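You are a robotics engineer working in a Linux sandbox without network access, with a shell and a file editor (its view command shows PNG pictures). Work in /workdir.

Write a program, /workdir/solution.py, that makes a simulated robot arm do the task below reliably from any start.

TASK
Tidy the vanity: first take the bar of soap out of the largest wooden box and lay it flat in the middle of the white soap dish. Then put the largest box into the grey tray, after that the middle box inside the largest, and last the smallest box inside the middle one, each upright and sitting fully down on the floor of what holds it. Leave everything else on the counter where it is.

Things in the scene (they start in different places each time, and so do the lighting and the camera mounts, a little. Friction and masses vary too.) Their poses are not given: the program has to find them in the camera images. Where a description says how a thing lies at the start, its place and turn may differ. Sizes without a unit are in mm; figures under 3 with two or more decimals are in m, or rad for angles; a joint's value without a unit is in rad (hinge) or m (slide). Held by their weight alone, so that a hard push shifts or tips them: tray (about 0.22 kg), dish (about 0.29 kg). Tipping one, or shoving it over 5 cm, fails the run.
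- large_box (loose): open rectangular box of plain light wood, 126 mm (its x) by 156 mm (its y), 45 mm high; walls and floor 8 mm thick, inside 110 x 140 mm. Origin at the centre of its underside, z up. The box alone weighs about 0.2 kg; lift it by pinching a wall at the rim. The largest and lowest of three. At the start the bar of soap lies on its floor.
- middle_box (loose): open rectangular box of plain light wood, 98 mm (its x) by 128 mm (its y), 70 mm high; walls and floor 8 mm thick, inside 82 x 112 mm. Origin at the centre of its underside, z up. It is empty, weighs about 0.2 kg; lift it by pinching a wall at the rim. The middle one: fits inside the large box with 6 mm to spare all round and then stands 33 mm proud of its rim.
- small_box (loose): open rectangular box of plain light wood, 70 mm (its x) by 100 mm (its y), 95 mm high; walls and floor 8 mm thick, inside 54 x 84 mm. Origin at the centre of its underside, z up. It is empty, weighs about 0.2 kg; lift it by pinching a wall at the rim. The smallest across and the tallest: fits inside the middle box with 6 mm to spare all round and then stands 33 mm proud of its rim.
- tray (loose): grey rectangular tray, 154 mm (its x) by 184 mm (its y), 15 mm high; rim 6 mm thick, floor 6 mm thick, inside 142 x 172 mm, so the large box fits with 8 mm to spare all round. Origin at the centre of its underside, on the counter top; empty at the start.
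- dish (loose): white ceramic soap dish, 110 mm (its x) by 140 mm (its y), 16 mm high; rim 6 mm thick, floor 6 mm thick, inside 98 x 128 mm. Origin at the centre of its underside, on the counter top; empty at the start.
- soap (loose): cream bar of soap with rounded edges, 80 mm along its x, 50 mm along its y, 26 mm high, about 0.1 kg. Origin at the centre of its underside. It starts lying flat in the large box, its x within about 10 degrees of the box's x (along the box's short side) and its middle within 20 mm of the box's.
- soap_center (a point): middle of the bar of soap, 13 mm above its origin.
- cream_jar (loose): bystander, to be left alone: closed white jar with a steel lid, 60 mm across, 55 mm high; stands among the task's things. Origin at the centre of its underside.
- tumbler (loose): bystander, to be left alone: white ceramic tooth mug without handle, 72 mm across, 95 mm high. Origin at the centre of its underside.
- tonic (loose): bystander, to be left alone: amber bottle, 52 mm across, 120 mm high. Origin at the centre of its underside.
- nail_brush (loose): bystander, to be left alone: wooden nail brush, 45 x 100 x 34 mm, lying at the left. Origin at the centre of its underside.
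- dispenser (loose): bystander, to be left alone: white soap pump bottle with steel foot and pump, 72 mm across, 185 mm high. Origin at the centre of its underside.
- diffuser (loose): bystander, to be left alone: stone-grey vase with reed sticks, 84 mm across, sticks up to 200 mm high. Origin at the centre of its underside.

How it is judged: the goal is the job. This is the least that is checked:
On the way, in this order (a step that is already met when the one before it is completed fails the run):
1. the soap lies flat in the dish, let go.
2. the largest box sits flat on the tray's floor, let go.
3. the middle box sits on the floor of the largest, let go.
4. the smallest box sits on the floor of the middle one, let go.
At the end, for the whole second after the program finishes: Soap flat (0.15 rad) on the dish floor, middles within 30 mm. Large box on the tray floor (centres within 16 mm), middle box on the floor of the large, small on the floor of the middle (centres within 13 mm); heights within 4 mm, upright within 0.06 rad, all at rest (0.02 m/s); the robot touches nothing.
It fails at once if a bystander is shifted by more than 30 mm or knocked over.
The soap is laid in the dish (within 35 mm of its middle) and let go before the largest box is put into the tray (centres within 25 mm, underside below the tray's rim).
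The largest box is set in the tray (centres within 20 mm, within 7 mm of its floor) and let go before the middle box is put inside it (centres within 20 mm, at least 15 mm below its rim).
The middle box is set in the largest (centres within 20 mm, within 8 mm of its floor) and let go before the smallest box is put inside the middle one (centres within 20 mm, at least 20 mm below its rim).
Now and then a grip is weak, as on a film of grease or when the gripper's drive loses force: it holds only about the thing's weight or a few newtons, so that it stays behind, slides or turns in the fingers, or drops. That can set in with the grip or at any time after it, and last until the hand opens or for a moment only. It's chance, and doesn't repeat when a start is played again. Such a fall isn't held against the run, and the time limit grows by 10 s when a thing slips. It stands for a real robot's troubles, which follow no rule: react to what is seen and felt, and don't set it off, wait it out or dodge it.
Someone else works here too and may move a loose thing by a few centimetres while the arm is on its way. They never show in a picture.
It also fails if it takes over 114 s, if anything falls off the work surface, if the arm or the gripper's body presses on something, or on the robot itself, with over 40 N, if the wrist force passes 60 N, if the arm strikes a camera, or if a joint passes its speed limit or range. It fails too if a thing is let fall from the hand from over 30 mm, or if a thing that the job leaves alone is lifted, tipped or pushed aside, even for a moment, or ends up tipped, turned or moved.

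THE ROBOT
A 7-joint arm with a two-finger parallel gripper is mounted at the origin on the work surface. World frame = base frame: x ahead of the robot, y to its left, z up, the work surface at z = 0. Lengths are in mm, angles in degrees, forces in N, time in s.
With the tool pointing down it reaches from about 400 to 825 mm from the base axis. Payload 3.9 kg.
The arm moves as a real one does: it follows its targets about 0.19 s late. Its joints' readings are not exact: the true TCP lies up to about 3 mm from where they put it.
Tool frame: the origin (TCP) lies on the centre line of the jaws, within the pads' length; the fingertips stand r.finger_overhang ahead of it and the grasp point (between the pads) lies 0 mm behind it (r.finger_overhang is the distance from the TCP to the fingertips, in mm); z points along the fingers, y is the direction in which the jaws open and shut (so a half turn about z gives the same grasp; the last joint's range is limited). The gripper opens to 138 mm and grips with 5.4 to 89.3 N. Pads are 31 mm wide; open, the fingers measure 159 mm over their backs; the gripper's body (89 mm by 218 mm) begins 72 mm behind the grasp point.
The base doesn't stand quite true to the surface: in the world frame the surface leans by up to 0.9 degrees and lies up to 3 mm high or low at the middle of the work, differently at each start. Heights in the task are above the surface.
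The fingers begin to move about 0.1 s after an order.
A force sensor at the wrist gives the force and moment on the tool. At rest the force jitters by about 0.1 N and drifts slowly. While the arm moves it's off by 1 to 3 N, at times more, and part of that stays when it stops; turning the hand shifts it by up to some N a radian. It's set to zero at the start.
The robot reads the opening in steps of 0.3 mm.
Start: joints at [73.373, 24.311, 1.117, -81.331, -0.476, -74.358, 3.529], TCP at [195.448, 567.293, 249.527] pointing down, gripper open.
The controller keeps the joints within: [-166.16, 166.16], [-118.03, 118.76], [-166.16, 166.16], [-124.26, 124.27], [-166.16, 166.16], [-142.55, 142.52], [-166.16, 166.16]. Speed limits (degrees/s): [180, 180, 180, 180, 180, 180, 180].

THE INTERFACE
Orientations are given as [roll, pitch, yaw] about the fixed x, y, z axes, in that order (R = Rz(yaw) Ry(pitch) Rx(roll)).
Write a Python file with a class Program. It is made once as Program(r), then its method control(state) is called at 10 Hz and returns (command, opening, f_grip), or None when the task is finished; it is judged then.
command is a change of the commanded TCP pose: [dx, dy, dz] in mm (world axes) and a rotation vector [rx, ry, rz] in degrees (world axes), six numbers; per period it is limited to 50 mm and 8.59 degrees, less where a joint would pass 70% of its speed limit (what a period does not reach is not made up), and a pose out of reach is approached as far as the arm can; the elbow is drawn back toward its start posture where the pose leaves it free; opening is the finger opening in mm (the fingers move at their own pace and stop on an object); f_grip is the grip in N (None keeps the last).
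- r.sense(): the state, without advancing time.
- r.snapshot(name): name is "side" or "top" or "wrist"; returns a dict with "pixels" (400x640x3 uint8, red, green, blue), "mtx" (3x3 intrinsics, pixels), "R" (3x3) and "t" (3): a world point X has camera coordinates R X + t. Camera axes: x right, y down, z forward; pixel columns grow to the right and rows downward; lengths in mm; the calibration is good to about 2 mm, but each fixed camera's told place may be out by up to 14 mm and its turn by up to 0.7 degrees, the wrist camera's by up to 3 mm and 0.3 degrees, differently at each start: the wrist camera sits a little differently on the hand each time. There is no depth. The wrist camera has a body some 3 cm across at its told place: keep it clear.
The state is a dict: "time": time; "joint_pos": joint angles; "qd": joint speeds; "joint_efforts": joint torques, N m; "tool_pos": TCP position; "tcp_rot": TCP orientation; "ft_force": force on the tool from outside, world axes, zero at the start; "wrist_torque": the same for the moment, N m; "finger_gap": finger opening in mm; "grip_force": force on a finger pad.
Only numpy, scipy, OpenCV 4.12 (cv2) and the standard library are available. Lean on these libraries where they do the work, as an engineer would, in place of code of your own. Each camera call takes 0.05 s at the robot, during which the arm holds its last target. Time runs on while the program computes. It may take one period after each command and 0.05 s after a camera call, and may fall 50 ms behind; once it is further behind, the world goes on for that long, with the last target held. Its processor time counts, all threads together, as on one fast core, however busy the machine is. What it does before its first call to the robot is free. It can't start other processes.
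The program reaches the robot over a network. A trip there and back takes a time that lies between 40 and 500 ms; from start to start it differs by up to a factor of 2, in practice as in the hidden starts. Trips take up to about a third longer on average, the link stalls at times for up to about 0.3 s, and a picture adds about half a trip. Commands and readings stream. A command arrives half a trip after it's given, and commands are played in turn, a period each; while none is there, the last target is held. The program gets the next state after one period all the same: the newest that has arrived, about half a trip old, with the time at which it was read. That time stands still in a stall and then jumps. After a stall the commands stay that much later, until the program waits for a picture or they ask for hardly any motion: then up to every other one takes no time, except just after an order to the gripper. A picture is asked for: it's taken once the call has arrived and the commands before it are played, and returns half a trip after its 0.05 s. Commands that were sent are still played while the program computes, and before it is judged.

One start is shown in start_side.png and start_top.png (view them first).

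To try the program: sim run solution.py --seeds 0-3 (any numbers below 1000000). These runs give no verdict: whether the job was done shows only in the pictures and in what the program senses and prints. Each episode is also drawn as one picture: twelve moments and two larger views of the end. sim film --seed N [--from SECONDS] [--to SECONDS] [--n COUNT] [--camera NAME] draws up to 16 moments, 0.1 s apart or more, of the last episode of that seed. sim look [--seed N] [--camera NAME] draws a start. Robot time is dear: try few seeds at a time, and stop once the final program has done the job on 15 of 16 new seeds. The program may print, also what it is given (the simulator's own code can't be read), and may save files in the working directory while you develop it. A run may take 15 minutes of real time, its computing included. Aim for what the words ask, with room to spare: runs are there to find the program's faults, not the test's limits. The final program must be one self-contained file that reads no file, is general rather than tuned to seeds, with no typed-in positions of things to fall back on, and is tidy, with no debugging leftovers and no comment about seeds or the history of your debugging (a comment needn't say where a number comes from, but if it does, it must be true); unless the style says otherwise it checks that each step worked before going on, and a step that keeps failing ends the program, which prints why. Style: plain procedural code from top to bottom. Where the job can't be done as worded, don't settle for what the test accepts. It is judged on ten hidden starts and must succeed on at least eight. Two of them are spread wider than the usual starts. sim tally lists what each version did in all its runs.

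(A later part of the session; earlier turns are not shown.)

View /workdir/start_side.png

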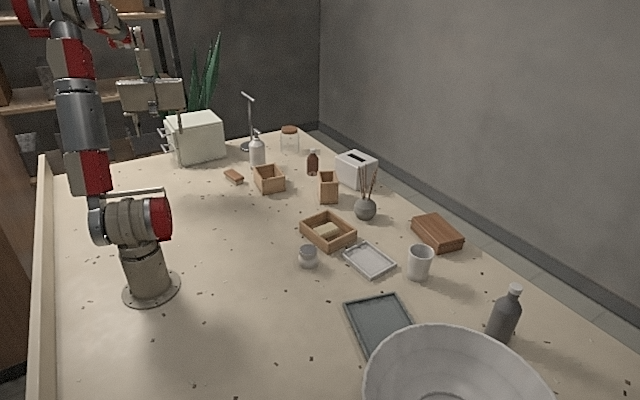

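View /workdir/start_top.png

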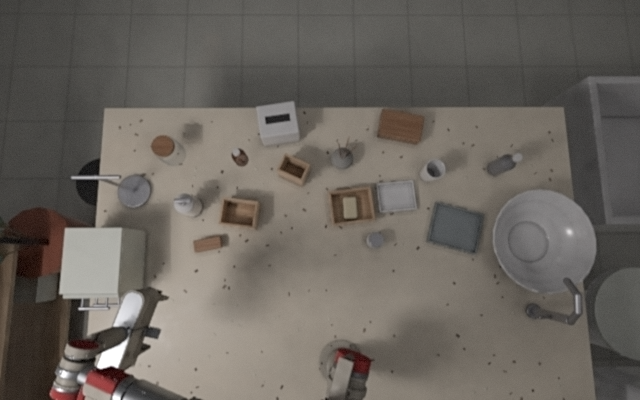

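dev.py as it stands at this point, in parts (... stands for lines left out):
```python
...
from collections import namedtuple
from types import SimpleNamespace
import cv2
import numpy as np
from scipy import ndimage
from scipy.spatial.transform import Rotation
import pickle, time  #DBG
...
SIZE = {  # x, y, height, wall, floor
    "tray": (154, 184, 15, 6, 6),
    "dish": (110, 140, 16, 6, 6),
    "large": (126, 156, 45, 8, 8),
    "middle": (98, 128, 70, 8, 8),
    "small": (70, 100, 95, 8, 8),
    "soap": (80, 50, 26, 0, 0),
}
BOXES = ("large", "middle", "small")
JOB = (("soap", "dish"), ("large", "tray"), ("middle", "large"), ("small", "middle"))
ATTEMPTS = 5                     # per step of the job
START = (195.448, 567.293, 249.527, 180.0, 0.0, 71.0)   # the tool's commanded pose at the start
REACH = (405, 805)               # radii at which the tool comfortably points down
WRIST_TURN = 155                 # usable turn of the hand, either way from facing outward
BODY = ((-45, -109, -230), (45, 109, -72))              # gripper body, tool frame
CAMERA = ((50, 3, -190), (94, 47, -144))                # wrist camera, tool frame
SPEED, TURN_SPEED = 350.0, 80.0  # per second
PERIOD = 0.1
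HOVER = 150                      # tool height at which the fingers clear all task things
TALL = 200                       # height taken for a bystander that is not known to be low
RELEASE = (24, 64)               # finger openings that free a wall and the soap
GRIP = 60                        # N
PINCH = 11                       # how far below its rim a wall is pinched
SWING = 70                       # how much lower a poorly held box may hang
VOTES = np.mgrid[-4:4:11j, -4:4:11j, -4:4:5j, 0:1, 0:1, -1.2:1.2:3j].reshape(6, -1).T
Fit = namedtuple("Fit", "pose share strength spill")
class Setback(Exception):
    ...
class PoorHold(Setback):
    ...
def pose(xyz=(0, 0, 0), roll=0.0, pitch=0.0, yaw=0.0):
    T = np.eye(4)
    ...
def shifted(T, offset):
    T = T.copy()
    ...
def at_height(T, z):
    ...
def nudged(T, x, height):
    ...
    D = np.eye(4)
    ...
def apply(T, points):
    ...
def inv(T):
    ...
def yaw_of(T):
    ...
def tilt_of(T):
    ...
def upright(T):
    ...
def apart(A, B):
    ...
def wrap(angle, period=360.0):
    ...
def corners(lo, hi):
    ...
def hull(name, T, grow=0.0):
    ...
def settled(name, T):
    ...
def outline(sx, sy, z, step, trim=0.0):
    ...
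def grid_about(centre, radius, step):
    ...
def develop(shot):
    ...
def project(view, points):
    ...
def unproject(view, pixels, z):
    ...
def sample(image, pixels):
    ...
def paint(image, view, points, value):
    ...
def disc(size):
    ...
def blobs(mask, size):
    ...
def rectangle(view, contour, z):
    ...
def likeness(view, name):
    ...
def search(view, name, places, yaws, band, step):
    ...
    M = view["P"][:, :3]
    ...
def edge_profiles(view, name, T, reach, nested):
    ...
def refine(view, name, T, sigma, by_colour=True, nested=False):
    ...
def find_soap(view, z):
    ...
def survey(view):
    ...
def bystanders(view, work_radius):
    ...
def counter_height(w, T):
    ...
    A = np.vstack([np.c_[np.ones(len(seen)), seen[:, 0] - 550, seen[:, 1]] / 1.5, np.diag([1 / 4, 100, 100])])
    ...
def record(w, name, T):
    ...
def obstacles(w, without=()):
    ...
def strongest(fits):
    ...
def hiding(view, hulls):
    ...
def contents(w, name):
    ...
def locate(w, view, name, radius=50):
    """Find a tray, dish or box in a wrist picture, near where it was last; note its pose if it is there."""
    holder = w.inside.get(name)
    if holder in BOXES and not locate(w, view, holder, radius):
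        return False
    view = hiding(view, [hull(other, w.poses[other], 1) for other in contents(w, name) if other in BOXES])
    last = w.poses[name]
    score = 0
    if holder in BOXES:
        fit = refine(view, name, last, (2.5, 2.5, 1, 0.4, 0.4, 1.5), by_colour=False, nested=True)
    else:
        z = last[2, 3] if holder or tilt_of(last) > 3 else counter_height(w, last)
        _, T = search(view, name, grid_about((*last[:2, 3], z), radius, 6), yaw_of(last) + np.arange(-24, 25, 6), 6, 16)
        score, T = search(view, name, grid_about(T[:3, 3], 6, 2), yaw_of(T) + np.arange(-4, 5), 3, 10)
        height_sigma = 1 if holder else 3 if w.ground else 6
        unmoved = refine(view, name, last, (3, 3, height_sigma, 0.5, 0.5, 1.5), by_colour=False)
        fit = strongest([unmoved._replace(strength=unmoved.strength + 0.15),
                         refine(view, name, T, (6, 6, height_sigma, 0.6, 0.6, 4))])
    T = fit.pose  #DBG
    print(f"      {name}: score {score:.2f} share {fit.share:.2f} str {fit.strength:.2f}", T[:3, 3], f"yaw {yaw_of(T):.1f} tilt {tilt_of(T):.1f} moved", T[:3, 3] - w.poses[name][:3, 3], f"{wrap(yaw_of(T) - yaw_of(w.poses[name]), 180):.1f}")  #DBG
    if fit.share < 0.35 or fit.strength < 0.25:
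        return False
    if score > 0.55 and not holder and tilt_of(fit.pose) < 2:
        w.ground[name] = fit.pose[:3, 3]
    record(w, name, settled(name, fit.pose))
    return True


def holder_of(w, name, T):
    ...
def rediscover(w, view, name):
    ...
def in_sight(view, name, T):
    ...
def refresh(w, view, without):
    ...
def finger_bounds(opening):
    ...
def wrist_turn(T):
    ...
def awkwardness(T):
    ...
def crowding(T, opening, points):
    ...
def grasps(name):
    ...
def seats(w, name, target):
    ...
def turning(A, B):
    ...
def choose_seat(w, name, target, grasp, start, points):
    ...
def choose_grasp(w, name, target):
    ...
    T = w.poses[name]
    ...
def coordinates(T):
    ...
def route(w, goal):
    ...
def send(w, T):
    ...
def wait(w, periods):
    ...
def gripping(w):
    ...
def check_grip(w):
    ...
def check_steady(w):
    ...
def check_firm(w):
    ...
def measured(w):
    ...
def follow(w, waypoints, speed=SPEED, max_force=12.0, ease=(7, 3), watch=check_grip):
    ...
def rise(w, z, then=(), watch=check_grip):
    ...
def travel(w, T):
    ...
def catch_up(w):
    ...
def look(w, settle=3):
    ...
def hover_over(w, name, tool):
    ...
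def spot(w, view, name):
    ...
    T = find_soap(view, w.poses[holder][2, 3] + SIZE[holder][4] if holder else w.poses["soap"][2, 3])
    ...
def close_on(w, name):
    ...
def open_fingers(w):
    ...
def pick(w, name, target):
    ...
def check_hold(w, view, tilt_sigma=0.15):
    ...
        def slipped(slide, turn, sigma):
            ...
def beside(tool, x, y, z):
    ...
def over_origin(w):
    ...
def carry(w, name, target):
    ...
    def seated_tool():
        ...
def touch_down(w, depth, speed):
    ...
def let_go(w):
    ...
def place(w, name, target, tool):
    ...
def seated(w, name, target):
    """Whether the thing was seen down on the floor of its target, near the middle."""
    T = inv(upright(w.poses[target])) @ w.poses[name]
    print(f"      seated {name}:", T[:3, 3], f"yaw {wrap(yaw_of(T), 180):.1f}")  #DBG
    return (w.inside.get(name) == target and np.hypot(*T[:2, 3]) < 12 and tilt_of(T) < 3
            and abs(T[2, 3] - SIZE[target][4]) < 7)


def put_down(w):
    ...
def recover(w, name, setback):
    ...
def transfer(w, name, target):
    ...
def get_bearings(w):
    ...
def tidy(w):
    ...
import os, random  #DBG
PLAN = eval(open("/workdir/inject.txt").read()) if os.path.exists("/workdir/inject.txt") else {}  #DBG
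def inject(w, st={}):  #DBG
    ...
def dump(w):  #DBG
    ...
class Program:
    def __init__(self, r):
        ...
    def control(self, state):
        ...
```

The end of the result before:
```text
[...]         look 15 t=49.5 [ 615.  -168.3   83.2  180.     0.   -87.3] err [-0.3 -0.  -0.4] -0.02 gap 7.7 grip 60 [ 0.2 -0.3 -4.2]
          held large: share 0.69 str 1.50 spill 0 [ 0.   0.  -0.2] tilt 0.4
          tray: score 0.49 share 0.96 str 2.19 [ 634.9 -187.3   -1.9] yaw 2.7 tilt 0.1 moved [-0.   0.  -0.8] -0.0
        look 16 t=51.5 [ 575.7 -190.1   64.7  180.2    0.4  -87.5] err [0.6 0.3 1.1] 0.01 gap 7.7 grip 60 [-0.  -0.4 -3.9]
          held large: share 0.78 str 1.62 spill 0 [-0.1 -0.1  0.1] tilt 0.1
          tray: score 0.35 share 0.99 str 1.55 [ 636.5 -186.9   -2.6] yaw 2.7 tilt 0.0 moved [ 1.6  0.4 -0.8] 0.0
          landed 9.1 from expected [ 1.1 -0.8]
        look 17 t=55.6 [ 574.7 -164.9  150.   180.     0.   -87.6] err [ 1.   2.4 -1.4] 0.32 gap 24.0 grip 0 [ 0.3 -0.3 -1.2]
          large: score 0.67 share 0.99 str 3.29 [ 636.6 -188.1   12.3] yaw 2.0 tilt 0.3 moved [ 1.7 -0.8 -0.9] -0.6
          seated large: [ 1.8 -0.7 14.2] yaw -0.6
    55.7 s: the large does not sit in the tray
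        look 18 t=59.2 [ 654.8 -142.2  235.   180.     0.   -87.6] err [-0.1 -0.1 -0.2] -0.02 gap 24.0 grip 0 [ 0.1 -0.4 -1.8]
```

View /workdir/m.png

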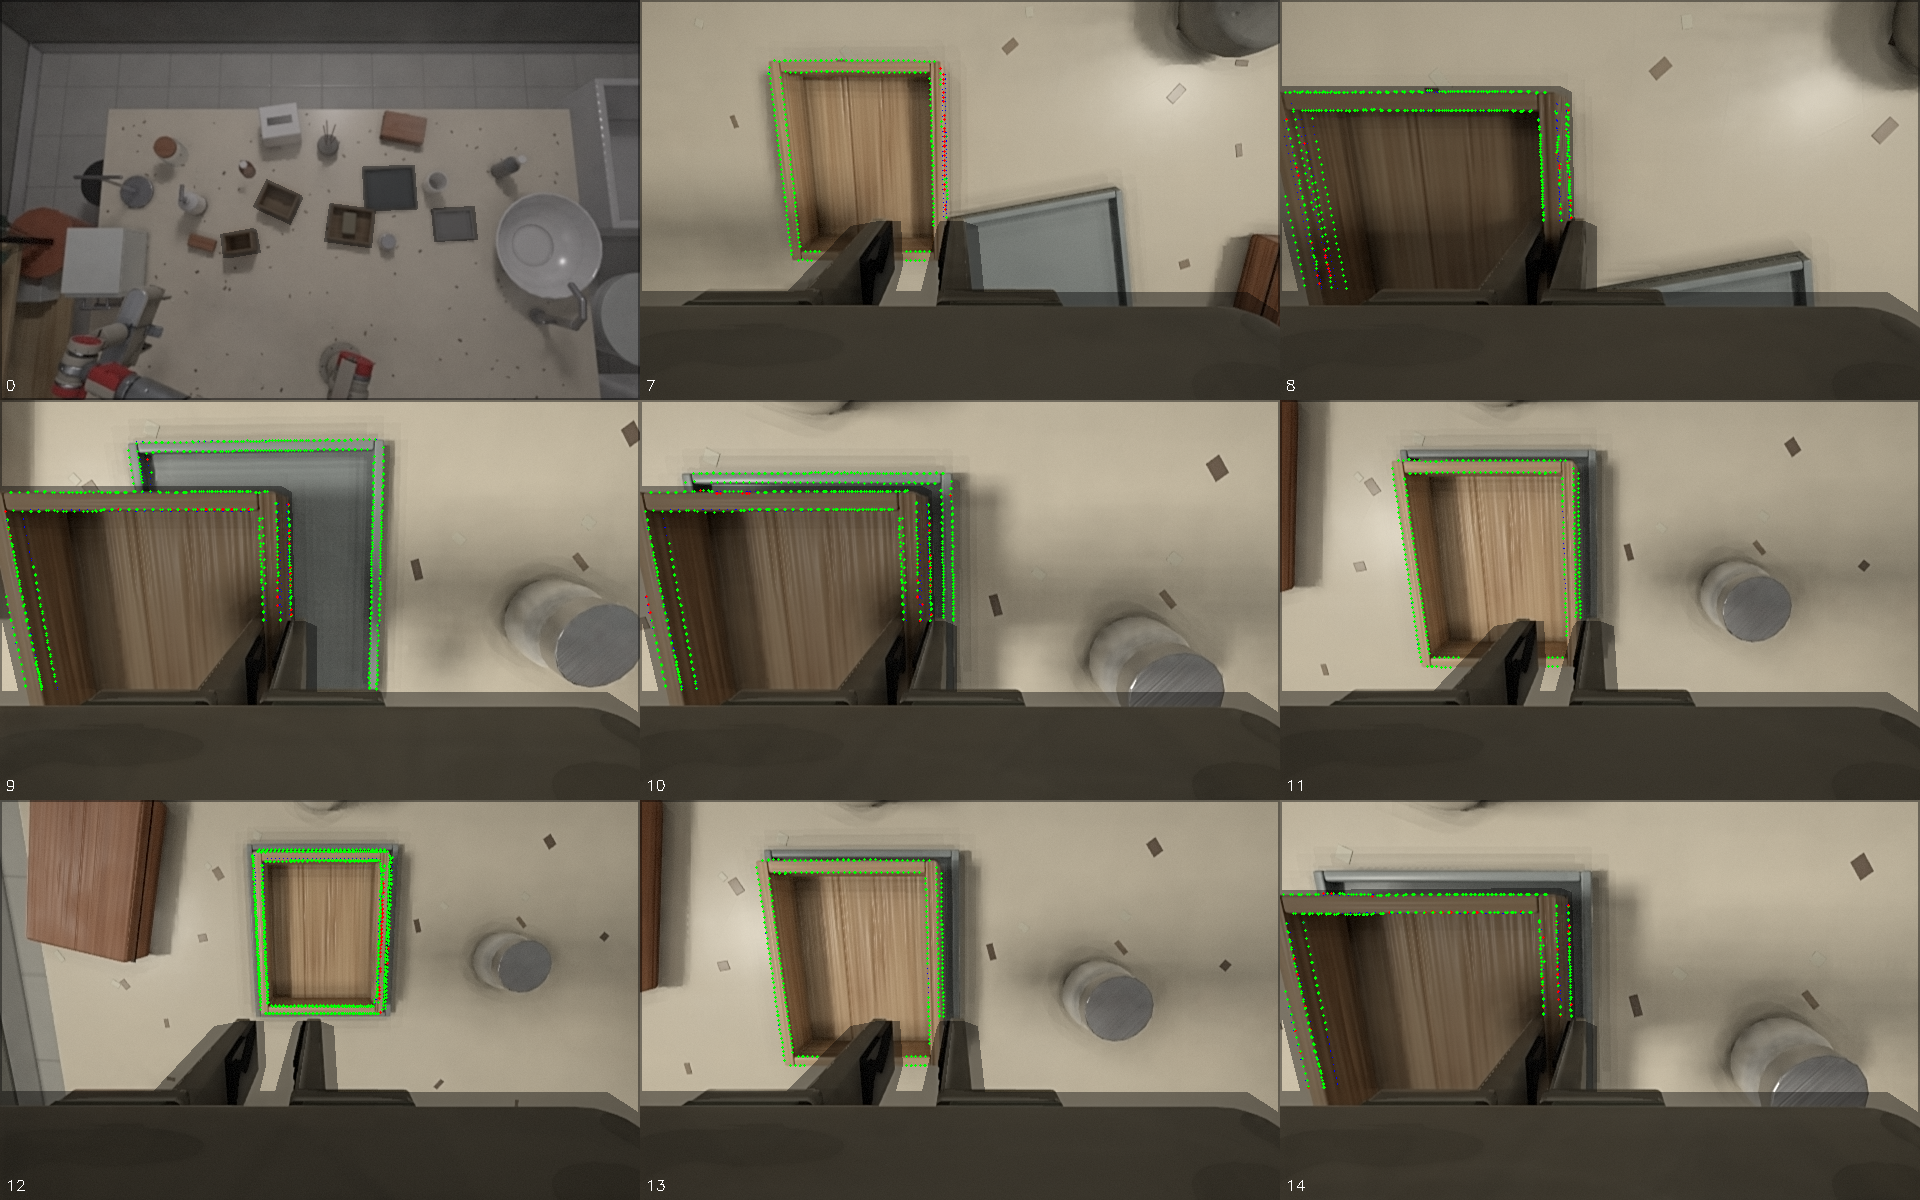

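```bash
cd /workdir; cat rp.py zoom.py; cat > z2.py <<'E'
import pickle,glob,cv2,numpy as np
import dev
from dev import *
D=pickle.load(open(glob.glob('data/r_216987*')[0],'rb'))
v=D['views'][9]; out=[]
T=[d for d in v['dbg'] if d[0]=='tray']
for d in T: print(d[1][:3,3])
for TT in (T[-1][1], pose((636.5,-187,6.5),yaw=2.7)):
  row=[]
  for (x0,y0) in ((310,20),(115,20),(310,200)):
    im=cv2.resize(v['pixels'][y0:y0+80,x0:x0+100,::-1].copy(),None,fx=6,fy=6,interpolation=cv2.INTER_CUBIC)
    for sx,sy,z,c in ((154,184,15,(0,255,0)),(142,172,15,(0,255,0)),(154,184,0,(0,0,255)),(142,172,6,(255,0,0))):
        p=(project(v,apply(TT,outline(sx,sy,z,4)[0]))-(x0,y0)+.5)*6
        for q in p: cv2.circle(im,tuple(int(a) for a in q),1,c,-1)
    row.append(im)
  out.append(np.hstack(row))
cv2.imwrite('m.png',np.vstack(out))
E
python3 z2.py
```

View /workdir/m.png

```text
from dev import *
import pickle,glob,sys
from dbg import draw
def load(tag): return pickle.load(open(glob.glob(f'data/r_*{tag}*.pkl')[0],'rb'))
def view(D,i,held=False):
    V=D['views'][i]; v=develop(V['shot'])
    for k in D['counter']: v[k]-=D['counter'][k]
    v['open']=V['open'].astype(np.float32); v['tool']=V['tool']; v['dbg']=[]
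    if held:
        v['open']=develop(V['shot'])['open']; tool=v['tool']; gap=8
        paint(v["open"], v, apply(tool, corners((-40, -115, -120), (15, 115, -65))), 0)
        for side in (-1, 1):
            tip = corners((-13, side * (gap / 2 - 3), 13), (13, side * (gap / 2 + 9), 13))
            root = corners((-18, side * (gap / 2 - 3), -70), (18, side * (gap / 2 + 16), -10))
            paint(v["open"], v, apply(tool, np.vstack([tip, root])), 0)
    return v
def show(f,ref): 
    D=inv(ref)@f.pose; return f"{f.share:.2f} {f.strength:.2f} {D[:3,3]} {Rotation.from_matrix(D[:3,:3]).as_rotvec(degrees=True)}"
if __name__=='__main__':
  ims=[]
  D=load('215875'); ih=inv(D['views'][13]['tool'])@D['views'][13]['dbg'][0][1]
  for i in (13,14,15,16):
    v=view(D,i,True); e=v['tool']@ih
    print(i,show(refine(v,'middle',e,(4,4,3,.15,.15,1)),e))
    if i==14: ims.append(draw(v))
    print('  nocol',show(refine(v,'middle',e,(2,2,2,.15,.15,1),False),e))
    for sl,tu in ((0,0),(10,0),(4,-10),(4,10)): print('   ',show(refine(v,'middle',v['tool']@pose((0,0,sl),pitch=tu)@ih,(4,4,6,4,4,2)),e))
  D=load('215882'); e=D['views'][15]['poses']['large']
  for i in (14,15,16,18):
    v=view(D,i)
    print(i,show(refine(v,'large',e,(6,6,3,.7,.7,4)),e))
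    print('  nocol',show(refine(v,'large',e,(3,3,2,.5,.5,1),False),e))
    print('  wrong',show(refine(v,'large',D['views'][i]['dbg'][-1][1],(3,3,2,.5,.5,1),False),e))
  v=view(D,15); ims.append(cv2.applyColorMap(np.clip(60+v['warm']*350,0,255).astype(np.uint8),cv2.COLORMAP_TURBO))
  v=view(load('215875'),14); ims.append(cv2.applyColorMap(np.clip(60+v['warm']*350,0,255).astype(np.uint8),cv2.COLORMAP_TURBO))
  cv2.imwrite('m.png',np.hstack(ims))
import pickle,sys,glob,cv2,numpy as np
ims=[]
for a in sys.argv[1:]:
    tag,i,x,y=a.split(':'); x=int(x);y=int(y)
    V=pickle.load(open(glob.glob(f'data/r_*{tag}*.pkl')[0],'rb'))['views'][int(i)]
    im=cv2.resize(np.clip((V['pixels'][y:y+220,x:x+320,::-1]/255.)**0.7*255,0,255).astype(np.uint8),None,fx=3,fy=3,interpolation=cv2.INTER_CUBIC)
    for name,T,at,tg,inl in V['dbg']:
        for p in at[::2]: cv2.circle(im,tuple((((p-(x,y))*3+1)*16).astype(int)),20,(255,0,0),-1,16,4)
    cv2.putText(im,a,(5,20),0,.6,(0,0,255),2); ims.append(im)
if len(ims)%2: ims.append(ims[0]*0)
cv2.imwrite('m.png',np.vstack([np.hstack(ims[i:i+2]) for i in range(0,len(ims),2)]))
[ 634.9 -187.3   -1.1]
[ 636.  -186.     6.8]
```

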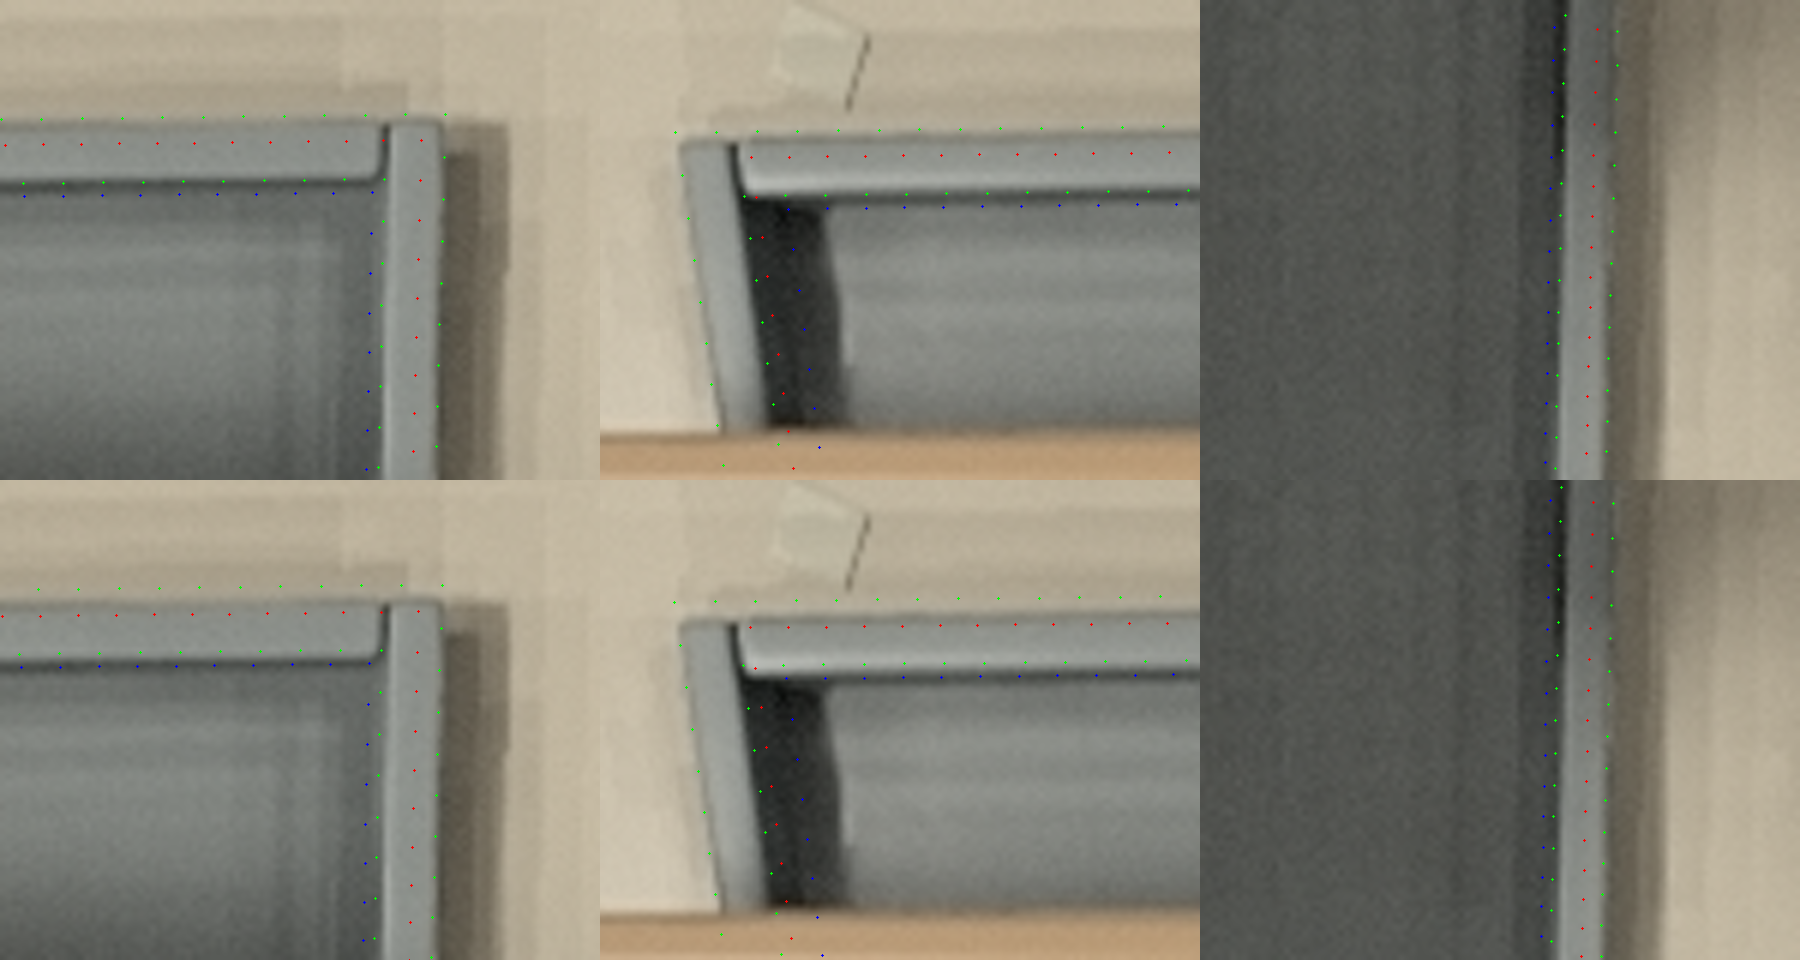

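```bash
cd /workdir; cat > ed.py <<'E'
s=open('dev.py').read()
def rep(a,b,n=1):
    global s
    assert s.count(a)==n,(s.count(a),a)
    s=s.replace(a,b)
rep('''        z = last[2, 3] if holder or tilt_of(last) > 3 else counter_height(w, last)
        _, T = search(view, name, grid_about((*last[:2, 3], z), radius, 6)''','''        if not holder and tilt_of(last) < 3:
            last = at_height(last, counter_height(w, last))
        _, T = search(view, name, grid_about(last[:3, 3], radius, 6)''')
rep("height_sigma = 1 if holder else 3 if w.ground else 6","height_sigma = 1 if holder else (6, 3, 1.5)[min(len(w.ground), 2)]")
rep("and abs(T[2, 3] - SIZE[target][4]) < 7)","and abs(T[2, 3] - SIZE[target][4]) < 11)")
open('dev.py','w').write(s)
E
python3 ed.py; echo '{n:random.SystemRandom().randint(18,50) for n in random.SystemRandom().sample(["soap","large","middle","small"],2)}' > inject.txt; sim run dev.py --seeds 41,44,45 > o.txt; grep -v "grasp cost\|held \|: score\|soap blob\|look \|cand" o.txt | cut -c1-200
```

```text
seed 41: ran (103.09 s, 1.63 s of it while the program computed)
  peaks (forces smoothed over 0.04 s; joint_speed as a share of its limit): {'wrist_N': 11.25, 'joint_speed': 0.37}; upsets: ['dish was moved 15 mm at 13.0 s']
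  printed:
    {'tray': 0.69, 'dish': 0.87, 'large': 0.69, 'middle': 0.6, 'small': 0.74}
      soap t=4.3
    9.0 s: the grip on the soap is weak
    INJECT soap 11.9333
    12.6 s: the soap slipped out of the fingers
          rediscovered [501.2 -39.9  11.7] -6.5 0.0 large
          seated soap: [ 10.8 383.8  11.7] yaw -8.5
          landed 1.5 from expected [ 0.2 -0.2]
          seated soap: [-0.5 -0.4  6. ] yaw -0.4
      large t=32.9
    INJECT large 43.225
    44.1 s: the large slipped out of the fingers
          rediscovered [ 675.2 -165.3   20.9] 2.0 0.0 None
          seated large: [40.3 17.9 16.2] yaw -0.8
          NO TOUCH
          landed -6.0 from expected [0.1 0.1]
          seated large: [-0.1  0.9 -0.3] yaw -0.4
      middle t=64.2
          landed 8.1 from expected [ 0.4 -0.2]
          seated middle: [ 1.3  0.7 15.4] yaw -0.2
      small t=81.2
          landed 0.9 from expected [ 0.4 -0.1]
          seated small: [ 2.9 -0.   8.8] yaw 0.2
    done
    saved 217130_135
seed 44: ran (92.82 s, 1.23 s of it while the program computed)
  peaks (forces smoothed over 0.04 s; joint_speed as a share of its limit): {'wrist_N': 13.72, 'joint_speed': 0.34}
  printed:
    {'tray': 0.81, 'dish': 0.85, 'large': 0.78, 'middle': 0.82, 'small': 0.58}
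      soap t=4.1
    INJECT soap 14.8083
    16.3 s: the soap slipped out of the fingers
          rediscovered [ 439.3 -387.2    9.2] 83.3 0.0 dish
          seated soap: [-1.2 11.6  6. ] yaw -86.6
      large t=20.4
          landed 2.7 from expected [ 0.6 -0.4]
          seated large: [3.2 0.3 8. ] yaw -0.1
      middle t=39.4
    45.8 s: the grip on the middle is weak
          landed -0.6 from expected [ 0.6 -0.3]
          seated middle: [1.1 0.4 8. ] yaw 0.2
      small t=61.3
    INJECT small 68.675
    69.2 s: the small has swung down in the fingers
          rediscovered [419.5  59.7  -4.1] -46.1 0.0 None
          seated small: [-200.8  246.9  -21.5] yaw -35.0
          landed -0.3 from expected [-0. -0.]
          seated small: [0.8 1.5 7.9] yaw 0.4
    done
    saved 217125_173
seed 45: stopped at 114.01 s: out of time (114.01 s, 4.35 s of it while the program computed)
  peaks (forces smoothed over 0.04 s; joint_speed as a share of its limit): {'wrist_N': 23.22, 'joint_speed': 0.42}
  printed:
    {'tray': 0.7, 'dish': 0.87, 'large': 0.86, 'middle': 0.9, 'small': 0.78}
      soap t=4.4
          landed -0.2 from expected [ 0.2 -0.1]
          seated soap: [-0.5 -0.4  6. ] yaw 88.4
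      large t=22.0
    INJECT large 30.775
    31.3 s: the large has swung down in the fingers
          rediscovered [469.5 -59.7  -0.4] -31.5 0.0 None
          seated large: [-180.3   29.4   -0.4] yaw -19.5
          landed 0.5 from expected [-0.1 -0.1]
          seated large: [0.2 0.2 6.5] yaw -0.0
      middle t=53.7
          landed -0.4 from expected [ 0.1 -0. ]
          seated middle: [-1.7 -0.4  7.7] yaw -0.0
      small t=71.4
    INJECT small 79.0167
    79.5 s: the small has swung down in the fingers
    87.6 s: the small is not to be found upright on the counter
          rediscovered [599.9 285.7  -0.8] 17.1 8.5 None
          seated small: [-134.6  390.7  -14.5] yaw 30.0
    100.7 s: the small is not where it was
    108.8 s: the small is not to be found upright on the counter
seed 41 drawn, picture: /workdir/pics/film_24_41.png
seed 44 drawn, picture: /workdir/pics/film_24_44.png
seed 45 drawn, picture: /workdir/pics/film_24_45.png
3 run
```

View /workdir/pics/film_24_45.png

```bash
cd /workdir; awk '/^seed 41: ran/,/^seed 44: ran/' o.txt | cut -c1-180 | sed -n '8,110p'; awk '/^seed 45: st/,0' o.txt | cut -c1-180 | tail -90
```

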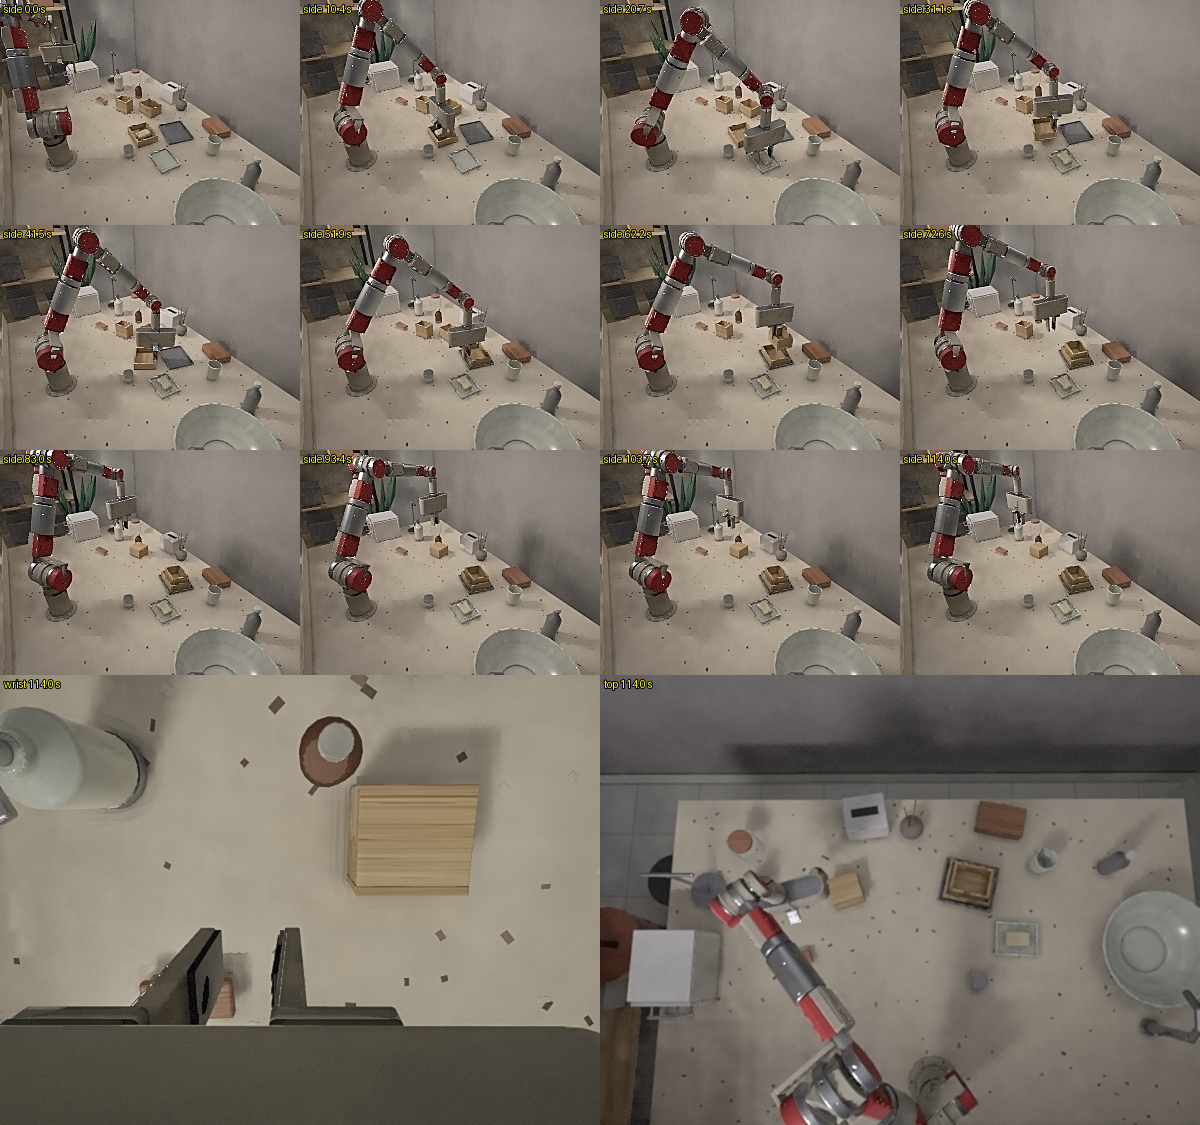

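```text
          large: score 0.98 share 0.97 str 2.69 [496.9 -35.    4.1] yaw -8.3 tilt 0.2 moved [-0.  -0.1 -0. ] 0.0
          soap blob [502.8 -30.1  29.1] -5.3 80.4 50.5
      soap t=4.3
          grasp cost 1.5 [502.8 -30.1  31.1 180.    0.   -5.3] crowding 0.0 awk 0.0
        look 2 t=6.2 [477.9 -27.8 150.  180.    0.   -5.3] err [0.2 0.6 0.2] -0.01 gap 67.8 grip 0 [-0.3  0.5 -1.4]
          large: score 0.83 share 0.95 str 2.35 [497.2 -35.    3.7] yaw -8.3 tilt 0.2 moved [ 0.3 -0.1 -0.4] -0.0
          soap blob [502.6 -29.6  28.7] -5.2 79.7 49.5
          grasp cost 1.4 [502.6 -29.6  30.7 180.    0.   -5.2] crowding 0.0 awk 0.0
    9.0 s: the grip on the soap is weak
        look 3 t=11.9 [502.6 -29.6  94.  180.    0.   -5.2] err [  0.4   0.1 -10.1] -0.02 gap 49.9 grip 60 [-0.6 -0.1 -2.6]
    INJECT soap 11.9333
    12.6 s: the soap slipped out of the fingers
        look 4 t=16.7 [458.4 -17.9 235.  180.    0.   -3.4] err [ 0.3 -0.9  0.1] -0.05 gap 64.0 grip 0 [-0.4  0.5 -1.7]
          large: score 0.95 share 0.93 str 2.61 [496.7 -34.7   3.7] yaw -8.4 tilt 0.2 moved [-0.4  0.1  0. ] -0.1
          soap blob [500.9 -39.8  24.3] -6.5 81.5 50.6
          soap blob [501.2 -39.9  28.7] -6.5 80.5 50.0
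          rediscovered [501.2 -39.9  11.7] -6.5 0.0 large
          seated soap: [ 10.8 383.8  11.7] yaw -8.5
          grasp cost 1.5 [501.2 -39.9  30.7 180.    0.   -6.5] crowding 0.0 awk 0.0
        look 5 t=18.5 [476.4 -37.1 150.  180.    0.   -6.5] err [0.2 0.  0.6] -0.01 gap 67.8 grip 0 [ 0.1  0.1 -1.4]
          large: score 0.79 share 0.95 str 2.26 [497.1 -35.    3.6] yaw -8.4 tilt 0.1 moved [ 0.4 -0.3 -0.1] -0.0
          soap blob [501.4 -39.7  28.6] -6.0 80.8 50.3
          grasp cost 1.4 [501.4 -39.7  30.6 180.    0.   -6. ] crowding 0.0 awk 0.0
        look 6 t=22.8 [501.4 -39.7  94.  180.    0.   -6. ] err [  0.3   0.2 -10. ] -0.03 gap 49.9 grip 60 [-0.4 -0.  -2.5]
        look 7 t=25.5 [ 453.9 -425.6   94.   180.     0.     2. ] err [0.3 0.7 0.4] -0.00 gap 49.9 grip 60 [ 0.4  0.4 -2.4]
          dish: score 0.66 share 0.75 str 2.09 [ 500.4 -433.4    7.7] yaw 3.1 tilt 0.1 moved [-3.4 -9.6  7.7] 1.1
        look 8 t=27.5 [ 500.4 -433.4   60.7  180.     0.     3.1] err [ 1.4 -0.1  1.1] 0.06 gap 49.9 grip 60 [-0.2 -0.1 -2.4]
          dish: score 0.59 share 0.75 str 1.50 [ 500.4 -433.1    7.6] yaw 3.0 tilt 0.0 moved [-0.   0.3 -0.1] -0.1
          landed 1.5 from expected [ 0.2 -0.2]
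        look 9 t=32.9 [ 475.5 -434.8  150.   180.     0.     3.1] err [ 4.2 -0.7  1. ] 0.15 gap 64.0 grip 0 [-0.5 -0.3 -0.8]
          dish: score 0.88 share 0.96 str 3.48 [ 500.  -433.4    8.3] yaw 3.1 tilt 0.1 moved [-0.5  0.   0.5] -0.0
          soap blob [ 499.6 -433.8   31.3] 2.7 80.8 48.8
          seated soap: [-0.5 -0.4  6. ] yaw -0.4
      large t=32.9
          grasp cost 2.2 [555.4 -43.5  37.6 180.    0.   81.6] crowding 0.0 awk 0.0
        look 10 t=35.5 [551.8 -68.2 150.  180.    0.   81.6] err [-3.4 -1.7  0.6] -0.11 gap 27.8 grip 0 [-1.   0.1 -1.3]
          large: score 0.75 share 0.72 str 2.01 [496.9 -34.9   3.3] yaw -8.7 tilt 0.5 moved [-0.2 -0.1 -0.3] -0.3
          grasp cost 1.6 [555.1 -43.5  37.3 180.    0.   81.3] crowding 0.0 awk 0.0
        look 11 t=40.2 [555.1 -43.5  69.  180.    0.   81.3] err [ 0.1  0.1 -5.5] -0.01 gap 7.7 grip 60 [ 0.3 -0.1 -3.9]
          held large: share 0.66 str 0.90 spill 0 [-0.7  0.7  0.1] tilt 0.3
    INJECT large 43.225
        look 12 t=44.0 [ 620.2 -168.5   84.4  180.     0.   -88. ] err [ 1.4 -0.1 -0.7] 0.01 gap 0.3 grip 0 [ 0.4 -0.5 -0.9]
    44.1 s: the large slipped out of the fingers
        look 13 t=48.0 [ 701. -122.  235.  180.    0.  -88.] err [0.1 1.2 0.3] 0.11 gap 24.0 grip 0 [ 0.2 -0.2 -1.5]
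          tray: score 0.42 share 0.85 str 2.31 [ 635.7 -185.1    4.7] yaw 2.8 tilt 0.1 moved [-4.1  2.7  4.7] 0.8
            cand 0.81 2.93 [ 675.3 -165.8   20.9] 2.0 0.6
            cand 0.84 2.67 [ 675.7 -166.6   21.5] 2.0 2.1
            cand 0.84 2.67 [ 675.7 -166.5   21.4] 2.0 2.0
            cand 0.86 2.68 [ 675.7 -166.6   21.5] 2.0 2.1
            cand 0.84 2.67 [ 675.6 -166.6   21.4] 2.0 2.0
            cand 0.86 2.68 [ 675.7 -166.6   21.5] 2.0 2.1
          rediscovered [ 675.2 -165.3   20.9] 2.0 0.0 None
          seated large: [40.3 17.9 16.2] yaw -0.8
          grasp cost 0.1 [ 616.2 -167.4   54.9  180.     0.   -88. ] crowding 0.0 awk 0.0
        look 14 t=50.2 [ 615.3 -142.4  150.   180.     0.   -88. ] err [ 0.4 -0.4  0.4] -0.03 gap 28.2 grip 0 [-0.1 -0.6 -1.7]
          large: score 0.44 share 0.81 str 2.28 [ 676.7 -167.7    5.2] yaw 2.1 tilt 0.3 moved [  1.5  -2.4 -15.7] 0.1
          tray: score 0.45 share 0.64 str 2.17 [ 636.1 -185.6    6. ] yaw 2.8 tilt 0.2 moved [ 0.3 -0.5  1.2] 0.1
          grasp cost 0.1 [ 617.9 -169.7   39.2  180.     0.   -87.9] crowding 0.0 awk 0.0
        look 15 t=54.2 [ 617.9 -169.7   75.   180.     0.   -87.9] err [-0.2  0.4 -8.7] 0.15 gap 7.7 grip 60 [ 0.2 -0.  -3.7]
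          held large: share 0.63 str 1.20 spill 0 [ 2.   0.6 -1.8] tilt 0.1
        look 16 t=56.0 [ 616.1 -166.6   92.   180.     0.   -87.2] err [ 0.  -0.1 -0. ] -0.02 gap 7.7 grip 60 [ 0.1 -0.5 -4. ]
          held large: share 0.66 str 1.15 spill 0 [ 0.2  0.  -0.4] tilt 0.2
          tray: score 0.50 share 0.90 str 2.01 [ 635.7 -186.2    4.8] yaw 2.9 tilt 0.0 moved [-0.3 -0.6 -1.2] 0.0
        look 17 t=58.0 [ 574.6 -189.8   73.9  180.1    0.1  -87.3] err [ 0.5 -0.   1.4] 0.01 gap 7.7 grip 60 [ 0.1 -0.3 -4.3]
          held large: share 0.69 str 1.24 spill 0 [-0.1 -0.1  0.1] tilt 0.1
          tray: score 0.35 share 0.80 str 1.39 [ 636.1 -186.3    4.6] yaw 3.0 tilt 0.1 moved [ 0.4 -0.  -0.2] 0.1
          NO TOUCH
          landed -6.0 from expected [0.1 0.1]
        look 18 t=64.2 [ 573.4 -164.8  150.   180.     0.   -87.2] err [ 0.3  0.3 -1. ] 0.12 gap 24.0 grip 0 [-0.3 -0.3 -1.5]
          large: score 0.66 share 0.78 str 2.11 [ 635.3 -185.4    4.5] yaw 2.4 tilt 0.4 moved [-0.5  0.8 -0.3] -0.4
          seated large: [-0.1  0.9 -0.3] yaw -0.4
      middle t=64.2
          grasp cost 1.7 [ 538.8  243.5   59.   180.     0.  -114. ] crowding 0.0 awk 0.0
        look 19 t=67.1 [ 549.   266.3  150.   180.     0.  -114. ] err [ 1.1 -3.2  0.4] -0.32 gap 28.2 grip 0 [ 0.1 -0.8 -1.8]
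          middle: score 0.68 share 0.94 str 1.87 [583.3 227.9  -0.7] yaw -23.3 tilt 0.0 moved [ 3.4  2.8 -0.7] 0.7
          grasp cost 0.7 [ 541.9  245.7   58.3  180.     0.  -113.3] crowding 0.0 awk 0.0
        look 20 t=71.3 [ 541.9  245.7  128.5  180.     0.  -113.3] err [ -1.   -0.7 -10.7] -0.11 gap 7.7 grip 60 [-0.4 -0.3 -2.6]
          held middle: share 0.63 str 1.04 spill 0 [ 0.9 -0.3 -0.2] tilt 0.4
        look 21 t=74.2 [ 629.7 -165.6  144.   180.     0.   -87.6] err [-0.4  0.6  0.4] -0.04 gap 7.7 grip 60 [ 0.2 -0.5 -3.1]
          held middle: share 0.82 str 0.97 spill 0 [-0.4 -0.   0.2] tilt 0.3
          large: score 0.61 share 0.77 str 2.28 [ 633.5 -185.2    4.7] yaw 2.3 tilt 0.1 moved [-2.1  0.2  0.1] -0.1
        look 22 t=76.3 [ 587.8 -186.4  126.5  180.2    0.1  -88.1] err [ 0.2 -0.2  0.8] -0.01 gap 7.7 grip 60 [ 0.4 -0.5 -3.2]
          held middle: share 0.76 str 0.95 spill 0 [-0.4 -0.2  0.5] tilt 0.1
          large: score 0.38 share 0.51 str 1.26 [ 633.3 -184.9    4.7] yaw 2.4 tilt 0.0 moved [-0.1  0.3  0.1] 0.1
          landed 8.1 from expected [ 0.4 -0.2]
        look 23 t=81.2 [ 587.3 -161.4  165.8  180.     0.   -88. ] err [ 0.4  0.6 -0.9] 0.12 gap 24.0 grip 0 [ 0.2 -0.5 -1.9]
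          large: score 0.45 share 0.52 str 1.11 [ 633.5 -185.5    4.7] yaw 2.5 tilt 0.0 moved [ 0.1 -0.3  0. ] 0.2
          middle: score 0.00 share 0.96 str 1.51 [ 634.7 -184.7   20.1] yaw 2.3 tilt 0.1 moved [ 1.1  0.7 -0.7] -0.2
          seated middle: [ 1.3  0.7 15.4] yaw -0.2
      small t=81.2
          grasp cost 1.2 [400.4 350.8  84.  180.    0.  -80. ] crowding 0.0 awk 0.0
        look 24 t=84.5 [396.  375.4 170.  180.    0.  -80. ] err [ 0.8 -1.4  0.2] -0.02 gap 28.2 grip 0 [ 0.3  0.2 -1. ]
          small: score 0.70 share 0.84 str 1.32 [431.7 361.2  -2.4] yaw 8.2 tilt 0.3 moved [ 0.8  5.  -2.4] -1.8
          grasp cost 0.5 [400.5 356.7  81.6 180.    0.  -81.8] crowding 0.0 awk 0.0
        look 25 t=89.4 [400.5 356.7 194.1 180.    0.  -81.8] err [ -0.1  -0.1 -11.8] 0.01 gap 7.7 grip 60 [-0.5 -0.2 -2.4]
          held small: share 0.68 str 0.95 spill 0 [ 0.7 -0.6  0.1] tilt 0.2
        look 26 t=92.7 [ 643.1 -164.3  209.2  180.     0.   -87.7] err [-0.4  0.3  0.3] 0.07 gap 7.7 grip 60 [-0.  -0.5 -3.2]
          held small: share 0.82 str 0.79 spill 0 [-0.3  0.1  0.5] tilt 0.3
          large: score 0.49 share 0.97 str 1.83 [ 633.4 -184.6    4.7] yaw 2.2 tilt 0.1 moved [-0.2  0.9  0. ] -0.3
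          middle: score 0.00 share 0.95 str 1.37 [ 634.4 -184.6   20. ] yaw 2.1 tilt 0.1 moved [-0.3 -0.8 -0.1] 0.2
        look 27 t=94.7 [ 602.9 -185.6  191.4  180.     0.3  -87.7] err [-0.3  0.1  0.3] 0.07 gap 7.7 grip 60 [ 0.2 -0.4 -3.6]
          held small: share 0.76 str 0.79 spill 0 [-0.1 -0.1  0. ] tilt 0.1
          large: score 0.53 share 0.94 str 2.44 [ 634.4 -184.3    4.8] yaw 2.4 tilt 0.0 moved [1.  0.2 0.1] 0.2
            cand 0.25 0.36 [603.9 281.7 -17.2] 17.4 1.6
            cand 0.30 0.27 [591.4 306.4 -12.3] 17.4 17.0
            cand 0.30 0.16 [605.3 285.4  25.9] 18.1 11.2
            cand 0.39 0.57 [597.8 287.9  21.1] 17.7 13.4
            cand 0.33 0.40 [624.2 293.6  -5. ] 17.6 14.2
            cand 0.37 0.23 [618.7 292.1  12.5] 18.0 0.0
            cand 0.36 0.23 [619.2 292.1  21.3] 17.6 2.1
            cand 0.37 0.20 [612.7 310.8  27.7] 17.9 12.8
            cand 0.34 0.28 [623.5 291.2   5.5] 17.0 8.6
            cand 0.39 0.57 [597.9 287.8  21.2] 17.7 13.4
            cand 0.35 0.40 [634.2 296.5  30.7] 18.0 19.7
        look 27 t=95.2 [417.2 372.2 235.  180.    0.  -76.6] err [ 0.6 -0.4 -0. ] -0.02 gap 24.0 grip 0 [-0.9 -0.1  0.1]
            cand 0.50 0.77 [596.3 285.3  15.2] 17.4 0.9
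            cand 0.56 0.78 [598.4 285.5   5.8] 17.2 5.2
            cand 0.36 0.70 [597.1 285.3  11.5] 18.1 2.8
            cand 0.47 0.68 [597.  285.1  11.9] 16.2 3.4
            cand 0.56 0.80 [599.9 285.7  -0.8] 17.1 8.5
            cand 0.41 0.40 [615.3 292.9  17.8] 17.2 14.8
            cand 0.48 0.78 [595.4 285.1  18.1] 17.4 0.4
            cand 0.58 0.77 [597.  285.3  11.8] 17.2 2.7
            cand 0.36 0.69 [594.7 285.   20.4] 18.0 1.3
            cand 0.41 0.67 [596.7 284.7  13.2] 16.3 3.3
            cand 0.33 0.15 [589.  284.3  25.8] 17.3 12.4
            cand 0.34 0.32 [604.2 288.5  32.7] 17.2 14.0
          rediscovered [599.9 285.7  -0.8] 17.1 8.5 None
          seated small: [-134.6  390.7  -14.5] yaw 30.0
          grasp cost 16.6 [582.  281.4  86.8 171.6  -0.8 -72.8] crowding 16.3 awk 0.0
        look 28 t=97.7 [574.6 305.2 169.2 180.    0.  -72.8] err [-1.7  3.6  0.2] 0.31 gap 27.8 grip 0 [-1.6  0.1  0. ]
          small: score 0.36 share 0.45 str 0.61 [615.5 290.9  -0.3] yaw 17.4 tilt 0.5 moved [15.6  5.2  0.5] 0.4
          grasp cost 12.9 [630.  247.3  83.7 180.    0.   17.4] crowding 10.4 awk 0.0
        look 29 t=100.5 [606.2 239.8 169.7 180.    0.   17.4] err [ 1.2 -0.2 -0.9] -0.11 gap 28.2 grip 0 [0.1 0.4 0.1]
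          small: score 0.30 share 0.48 str 0.17 [626.1 286.4   0. ] yaw 17.4 tilt 0.1 moved [ 9.8 -4.8  0.3] -0.1
    100.7 s: the small is not where it was
        look 30 t=104.1 [567.3 296.8 235.  180.    0.   17.4] err [ 0.2 -0.2  0.2] -0.01 gap 28.2 grip 0 [-0.  -0.3  0.2]
            cand 0.50 0.24 [624.2 286.2  -2.5] 17.3 0.0
            cand 0.56 0.47 [621.2 300.1 -25.9] 17.5 6.6
            cand 0.38 0.18 [619.9 301.1   1.9] 17.6 10.2
            cand 0.23 0.13 [628.  284.2  16.6] 17.6 16.1
            cand 0.33 0.49 [609.4 279.1 -17.6] 16.1 11.7
            cand 0.23 0.62 [633.1 291.3 -10.6] 18.4 23.7
            cand 0.28 0.22 [621.  295.2   8.7] 17.4 0.0
            cand 0.41 0.22 [619.7 292.4   1.4] 17.5 1.6
            cand 0.39 0.24 [616.1 314.1  10.3] 17.6 13.9
            cand 0.24 0.14 [631.1 284.8  14.4] 18.1 17.6
            cand 0.28 -0.17 [609.3 295.2  39.4] 15.7 13.5
            cand 0.28 0.36 [628.4 291.4  27.3] 20.1 12.9
        look 31 t=106.3 [537.4 392.2 235.  180.    0.   17.4] err [ 0.2 -0.   0. ] 0.08 gap 28.2 grip 0 [ 0.1 -0.3 -0.3]
            cand 0.11 -0.23 [613.7 296.    4.3] -88.3 0.0
            cand 0.39 0.30 [612.7 306.2  17.8] -74.3 11.6
            cand 0.11 0.02 [639.9 313.6  18. ] -75.0 19.0
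            cand 0.39 0.28 [599.5 302.5  23.5] -72.7 9.3
            cand 0.40 0.32 [600.9 302.4  14.9] -72.5 12.2
            cand 0.10 -0.25 [609.7 280.8  14.8] -91.0 14.2
            cand 0.34 0.16 [623.1 298.1  22.5] -71.9 0.4
            cand 0.37 0.31 [615.9 307.9  27.4] -73.6 8.3
            cand 0.38 0.23 [605.4 304.4  30. ] -69.3 7.9
            cand 0.37 0.29 [616.7 308.3  30.5] -73.4 7.3
            cand 0.38 0.30 [614.6 307.4  24. ] -73.9 9.6
            cand 0.23 0.20 [635.4 288.8  26.7] -70.1 11.0
        look 32 t=108.8 [500.7 192.  235.  180.    0.   17.4] err [-2.1  7.9 -0.1] 0.74 gap 28.2 grip 0 [-0.6 -0.2  0.3]
            cand 0.44 0.28 [601.4 282.3  -1.1] 17.5 0.8
            cand 0.44 0.31 [600.2 277.5 -10.3] 17.2 2.3
            cand 0.56 0.40 [594.9 304.   -7.7] 17.7 18.9
            cand 0.23 0.05 [603.2 278.3  16.7] 17.7 11.1
            cand 0.44 0.17 [598.3 281.9  12.7] 16.9 9.4
            cand 0.43 0.21 [620.  287.8  12.4] 16.5 14.4
            cand 0.44 0.30 [600.9 281.5  11.9] 17.7 0.9
            cand 0.45 0.20 [600.9 282.    7.9] 17.5 1.1
            cand 0.47 0.15 [591.9 308.8  -1.3] 17.5 23.4
            cand 0.22 0.09 [602.  277.7  24.2] 17.6 10.2
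            cand 0.49 0.19 [600.3 280.7  28.4] 17.7 10.0
            cand 0.46 0.19 [619.3 286.9  24.4] 16.8 14.2
    108.8 s: the small is not to be found upright on the counter
        look 33 t=112.0 [567.3 296.8 235.  180.    0.   17.4] err [-0.5  0.4  0.1] 0.06 gap 28.2 grip 0 [-0.3 -0.   0.1]
            cand 0.14 0.21 [624.1 286.8  -6. ] 17.3 0.1
            cand 0.56 0.47 [622.3 296.9 -27.5] 17.5 4.4
            cand 0.05 0.27 [616.  306.1  -4.9] 18.0 11.2
            cand 0.24 0.31 [630.2 285.9  23.1] 17.8 15.1
            cand 0.39 0.48 [609.2 276.  -19.1] 15.8 13.2
            cand 0.41 0.65 [630.9 297.8 -11.2] 14.6 24.0
            cand 0.28 0.22 [620.8 295.1   8.3] 17.2 0.0
            cand 0.41 0.22 [619.2 291.9   0.4] 17.3 1.9
            cand 0.38 0.23 [617.  312.9   8.3] 17.5 13.0
            cand 0.24 0.02 [628.1 285.   21.3] 18.1 15.1
            cand 0.30 -0.17 [609.4 295.9  41.7] 16.0 12.5
            cand 0.28 0.38 [627.7 292.4  26.9] 19.8 12.4
seed 41 drawn, picture: /workdir/pics/film_24_41.png
seed 44 drawn, picture: /workdir/pics/film_24_44.png
seed 45 drawn, picture: /workdir/pics/film_24_45.png
3 run
```

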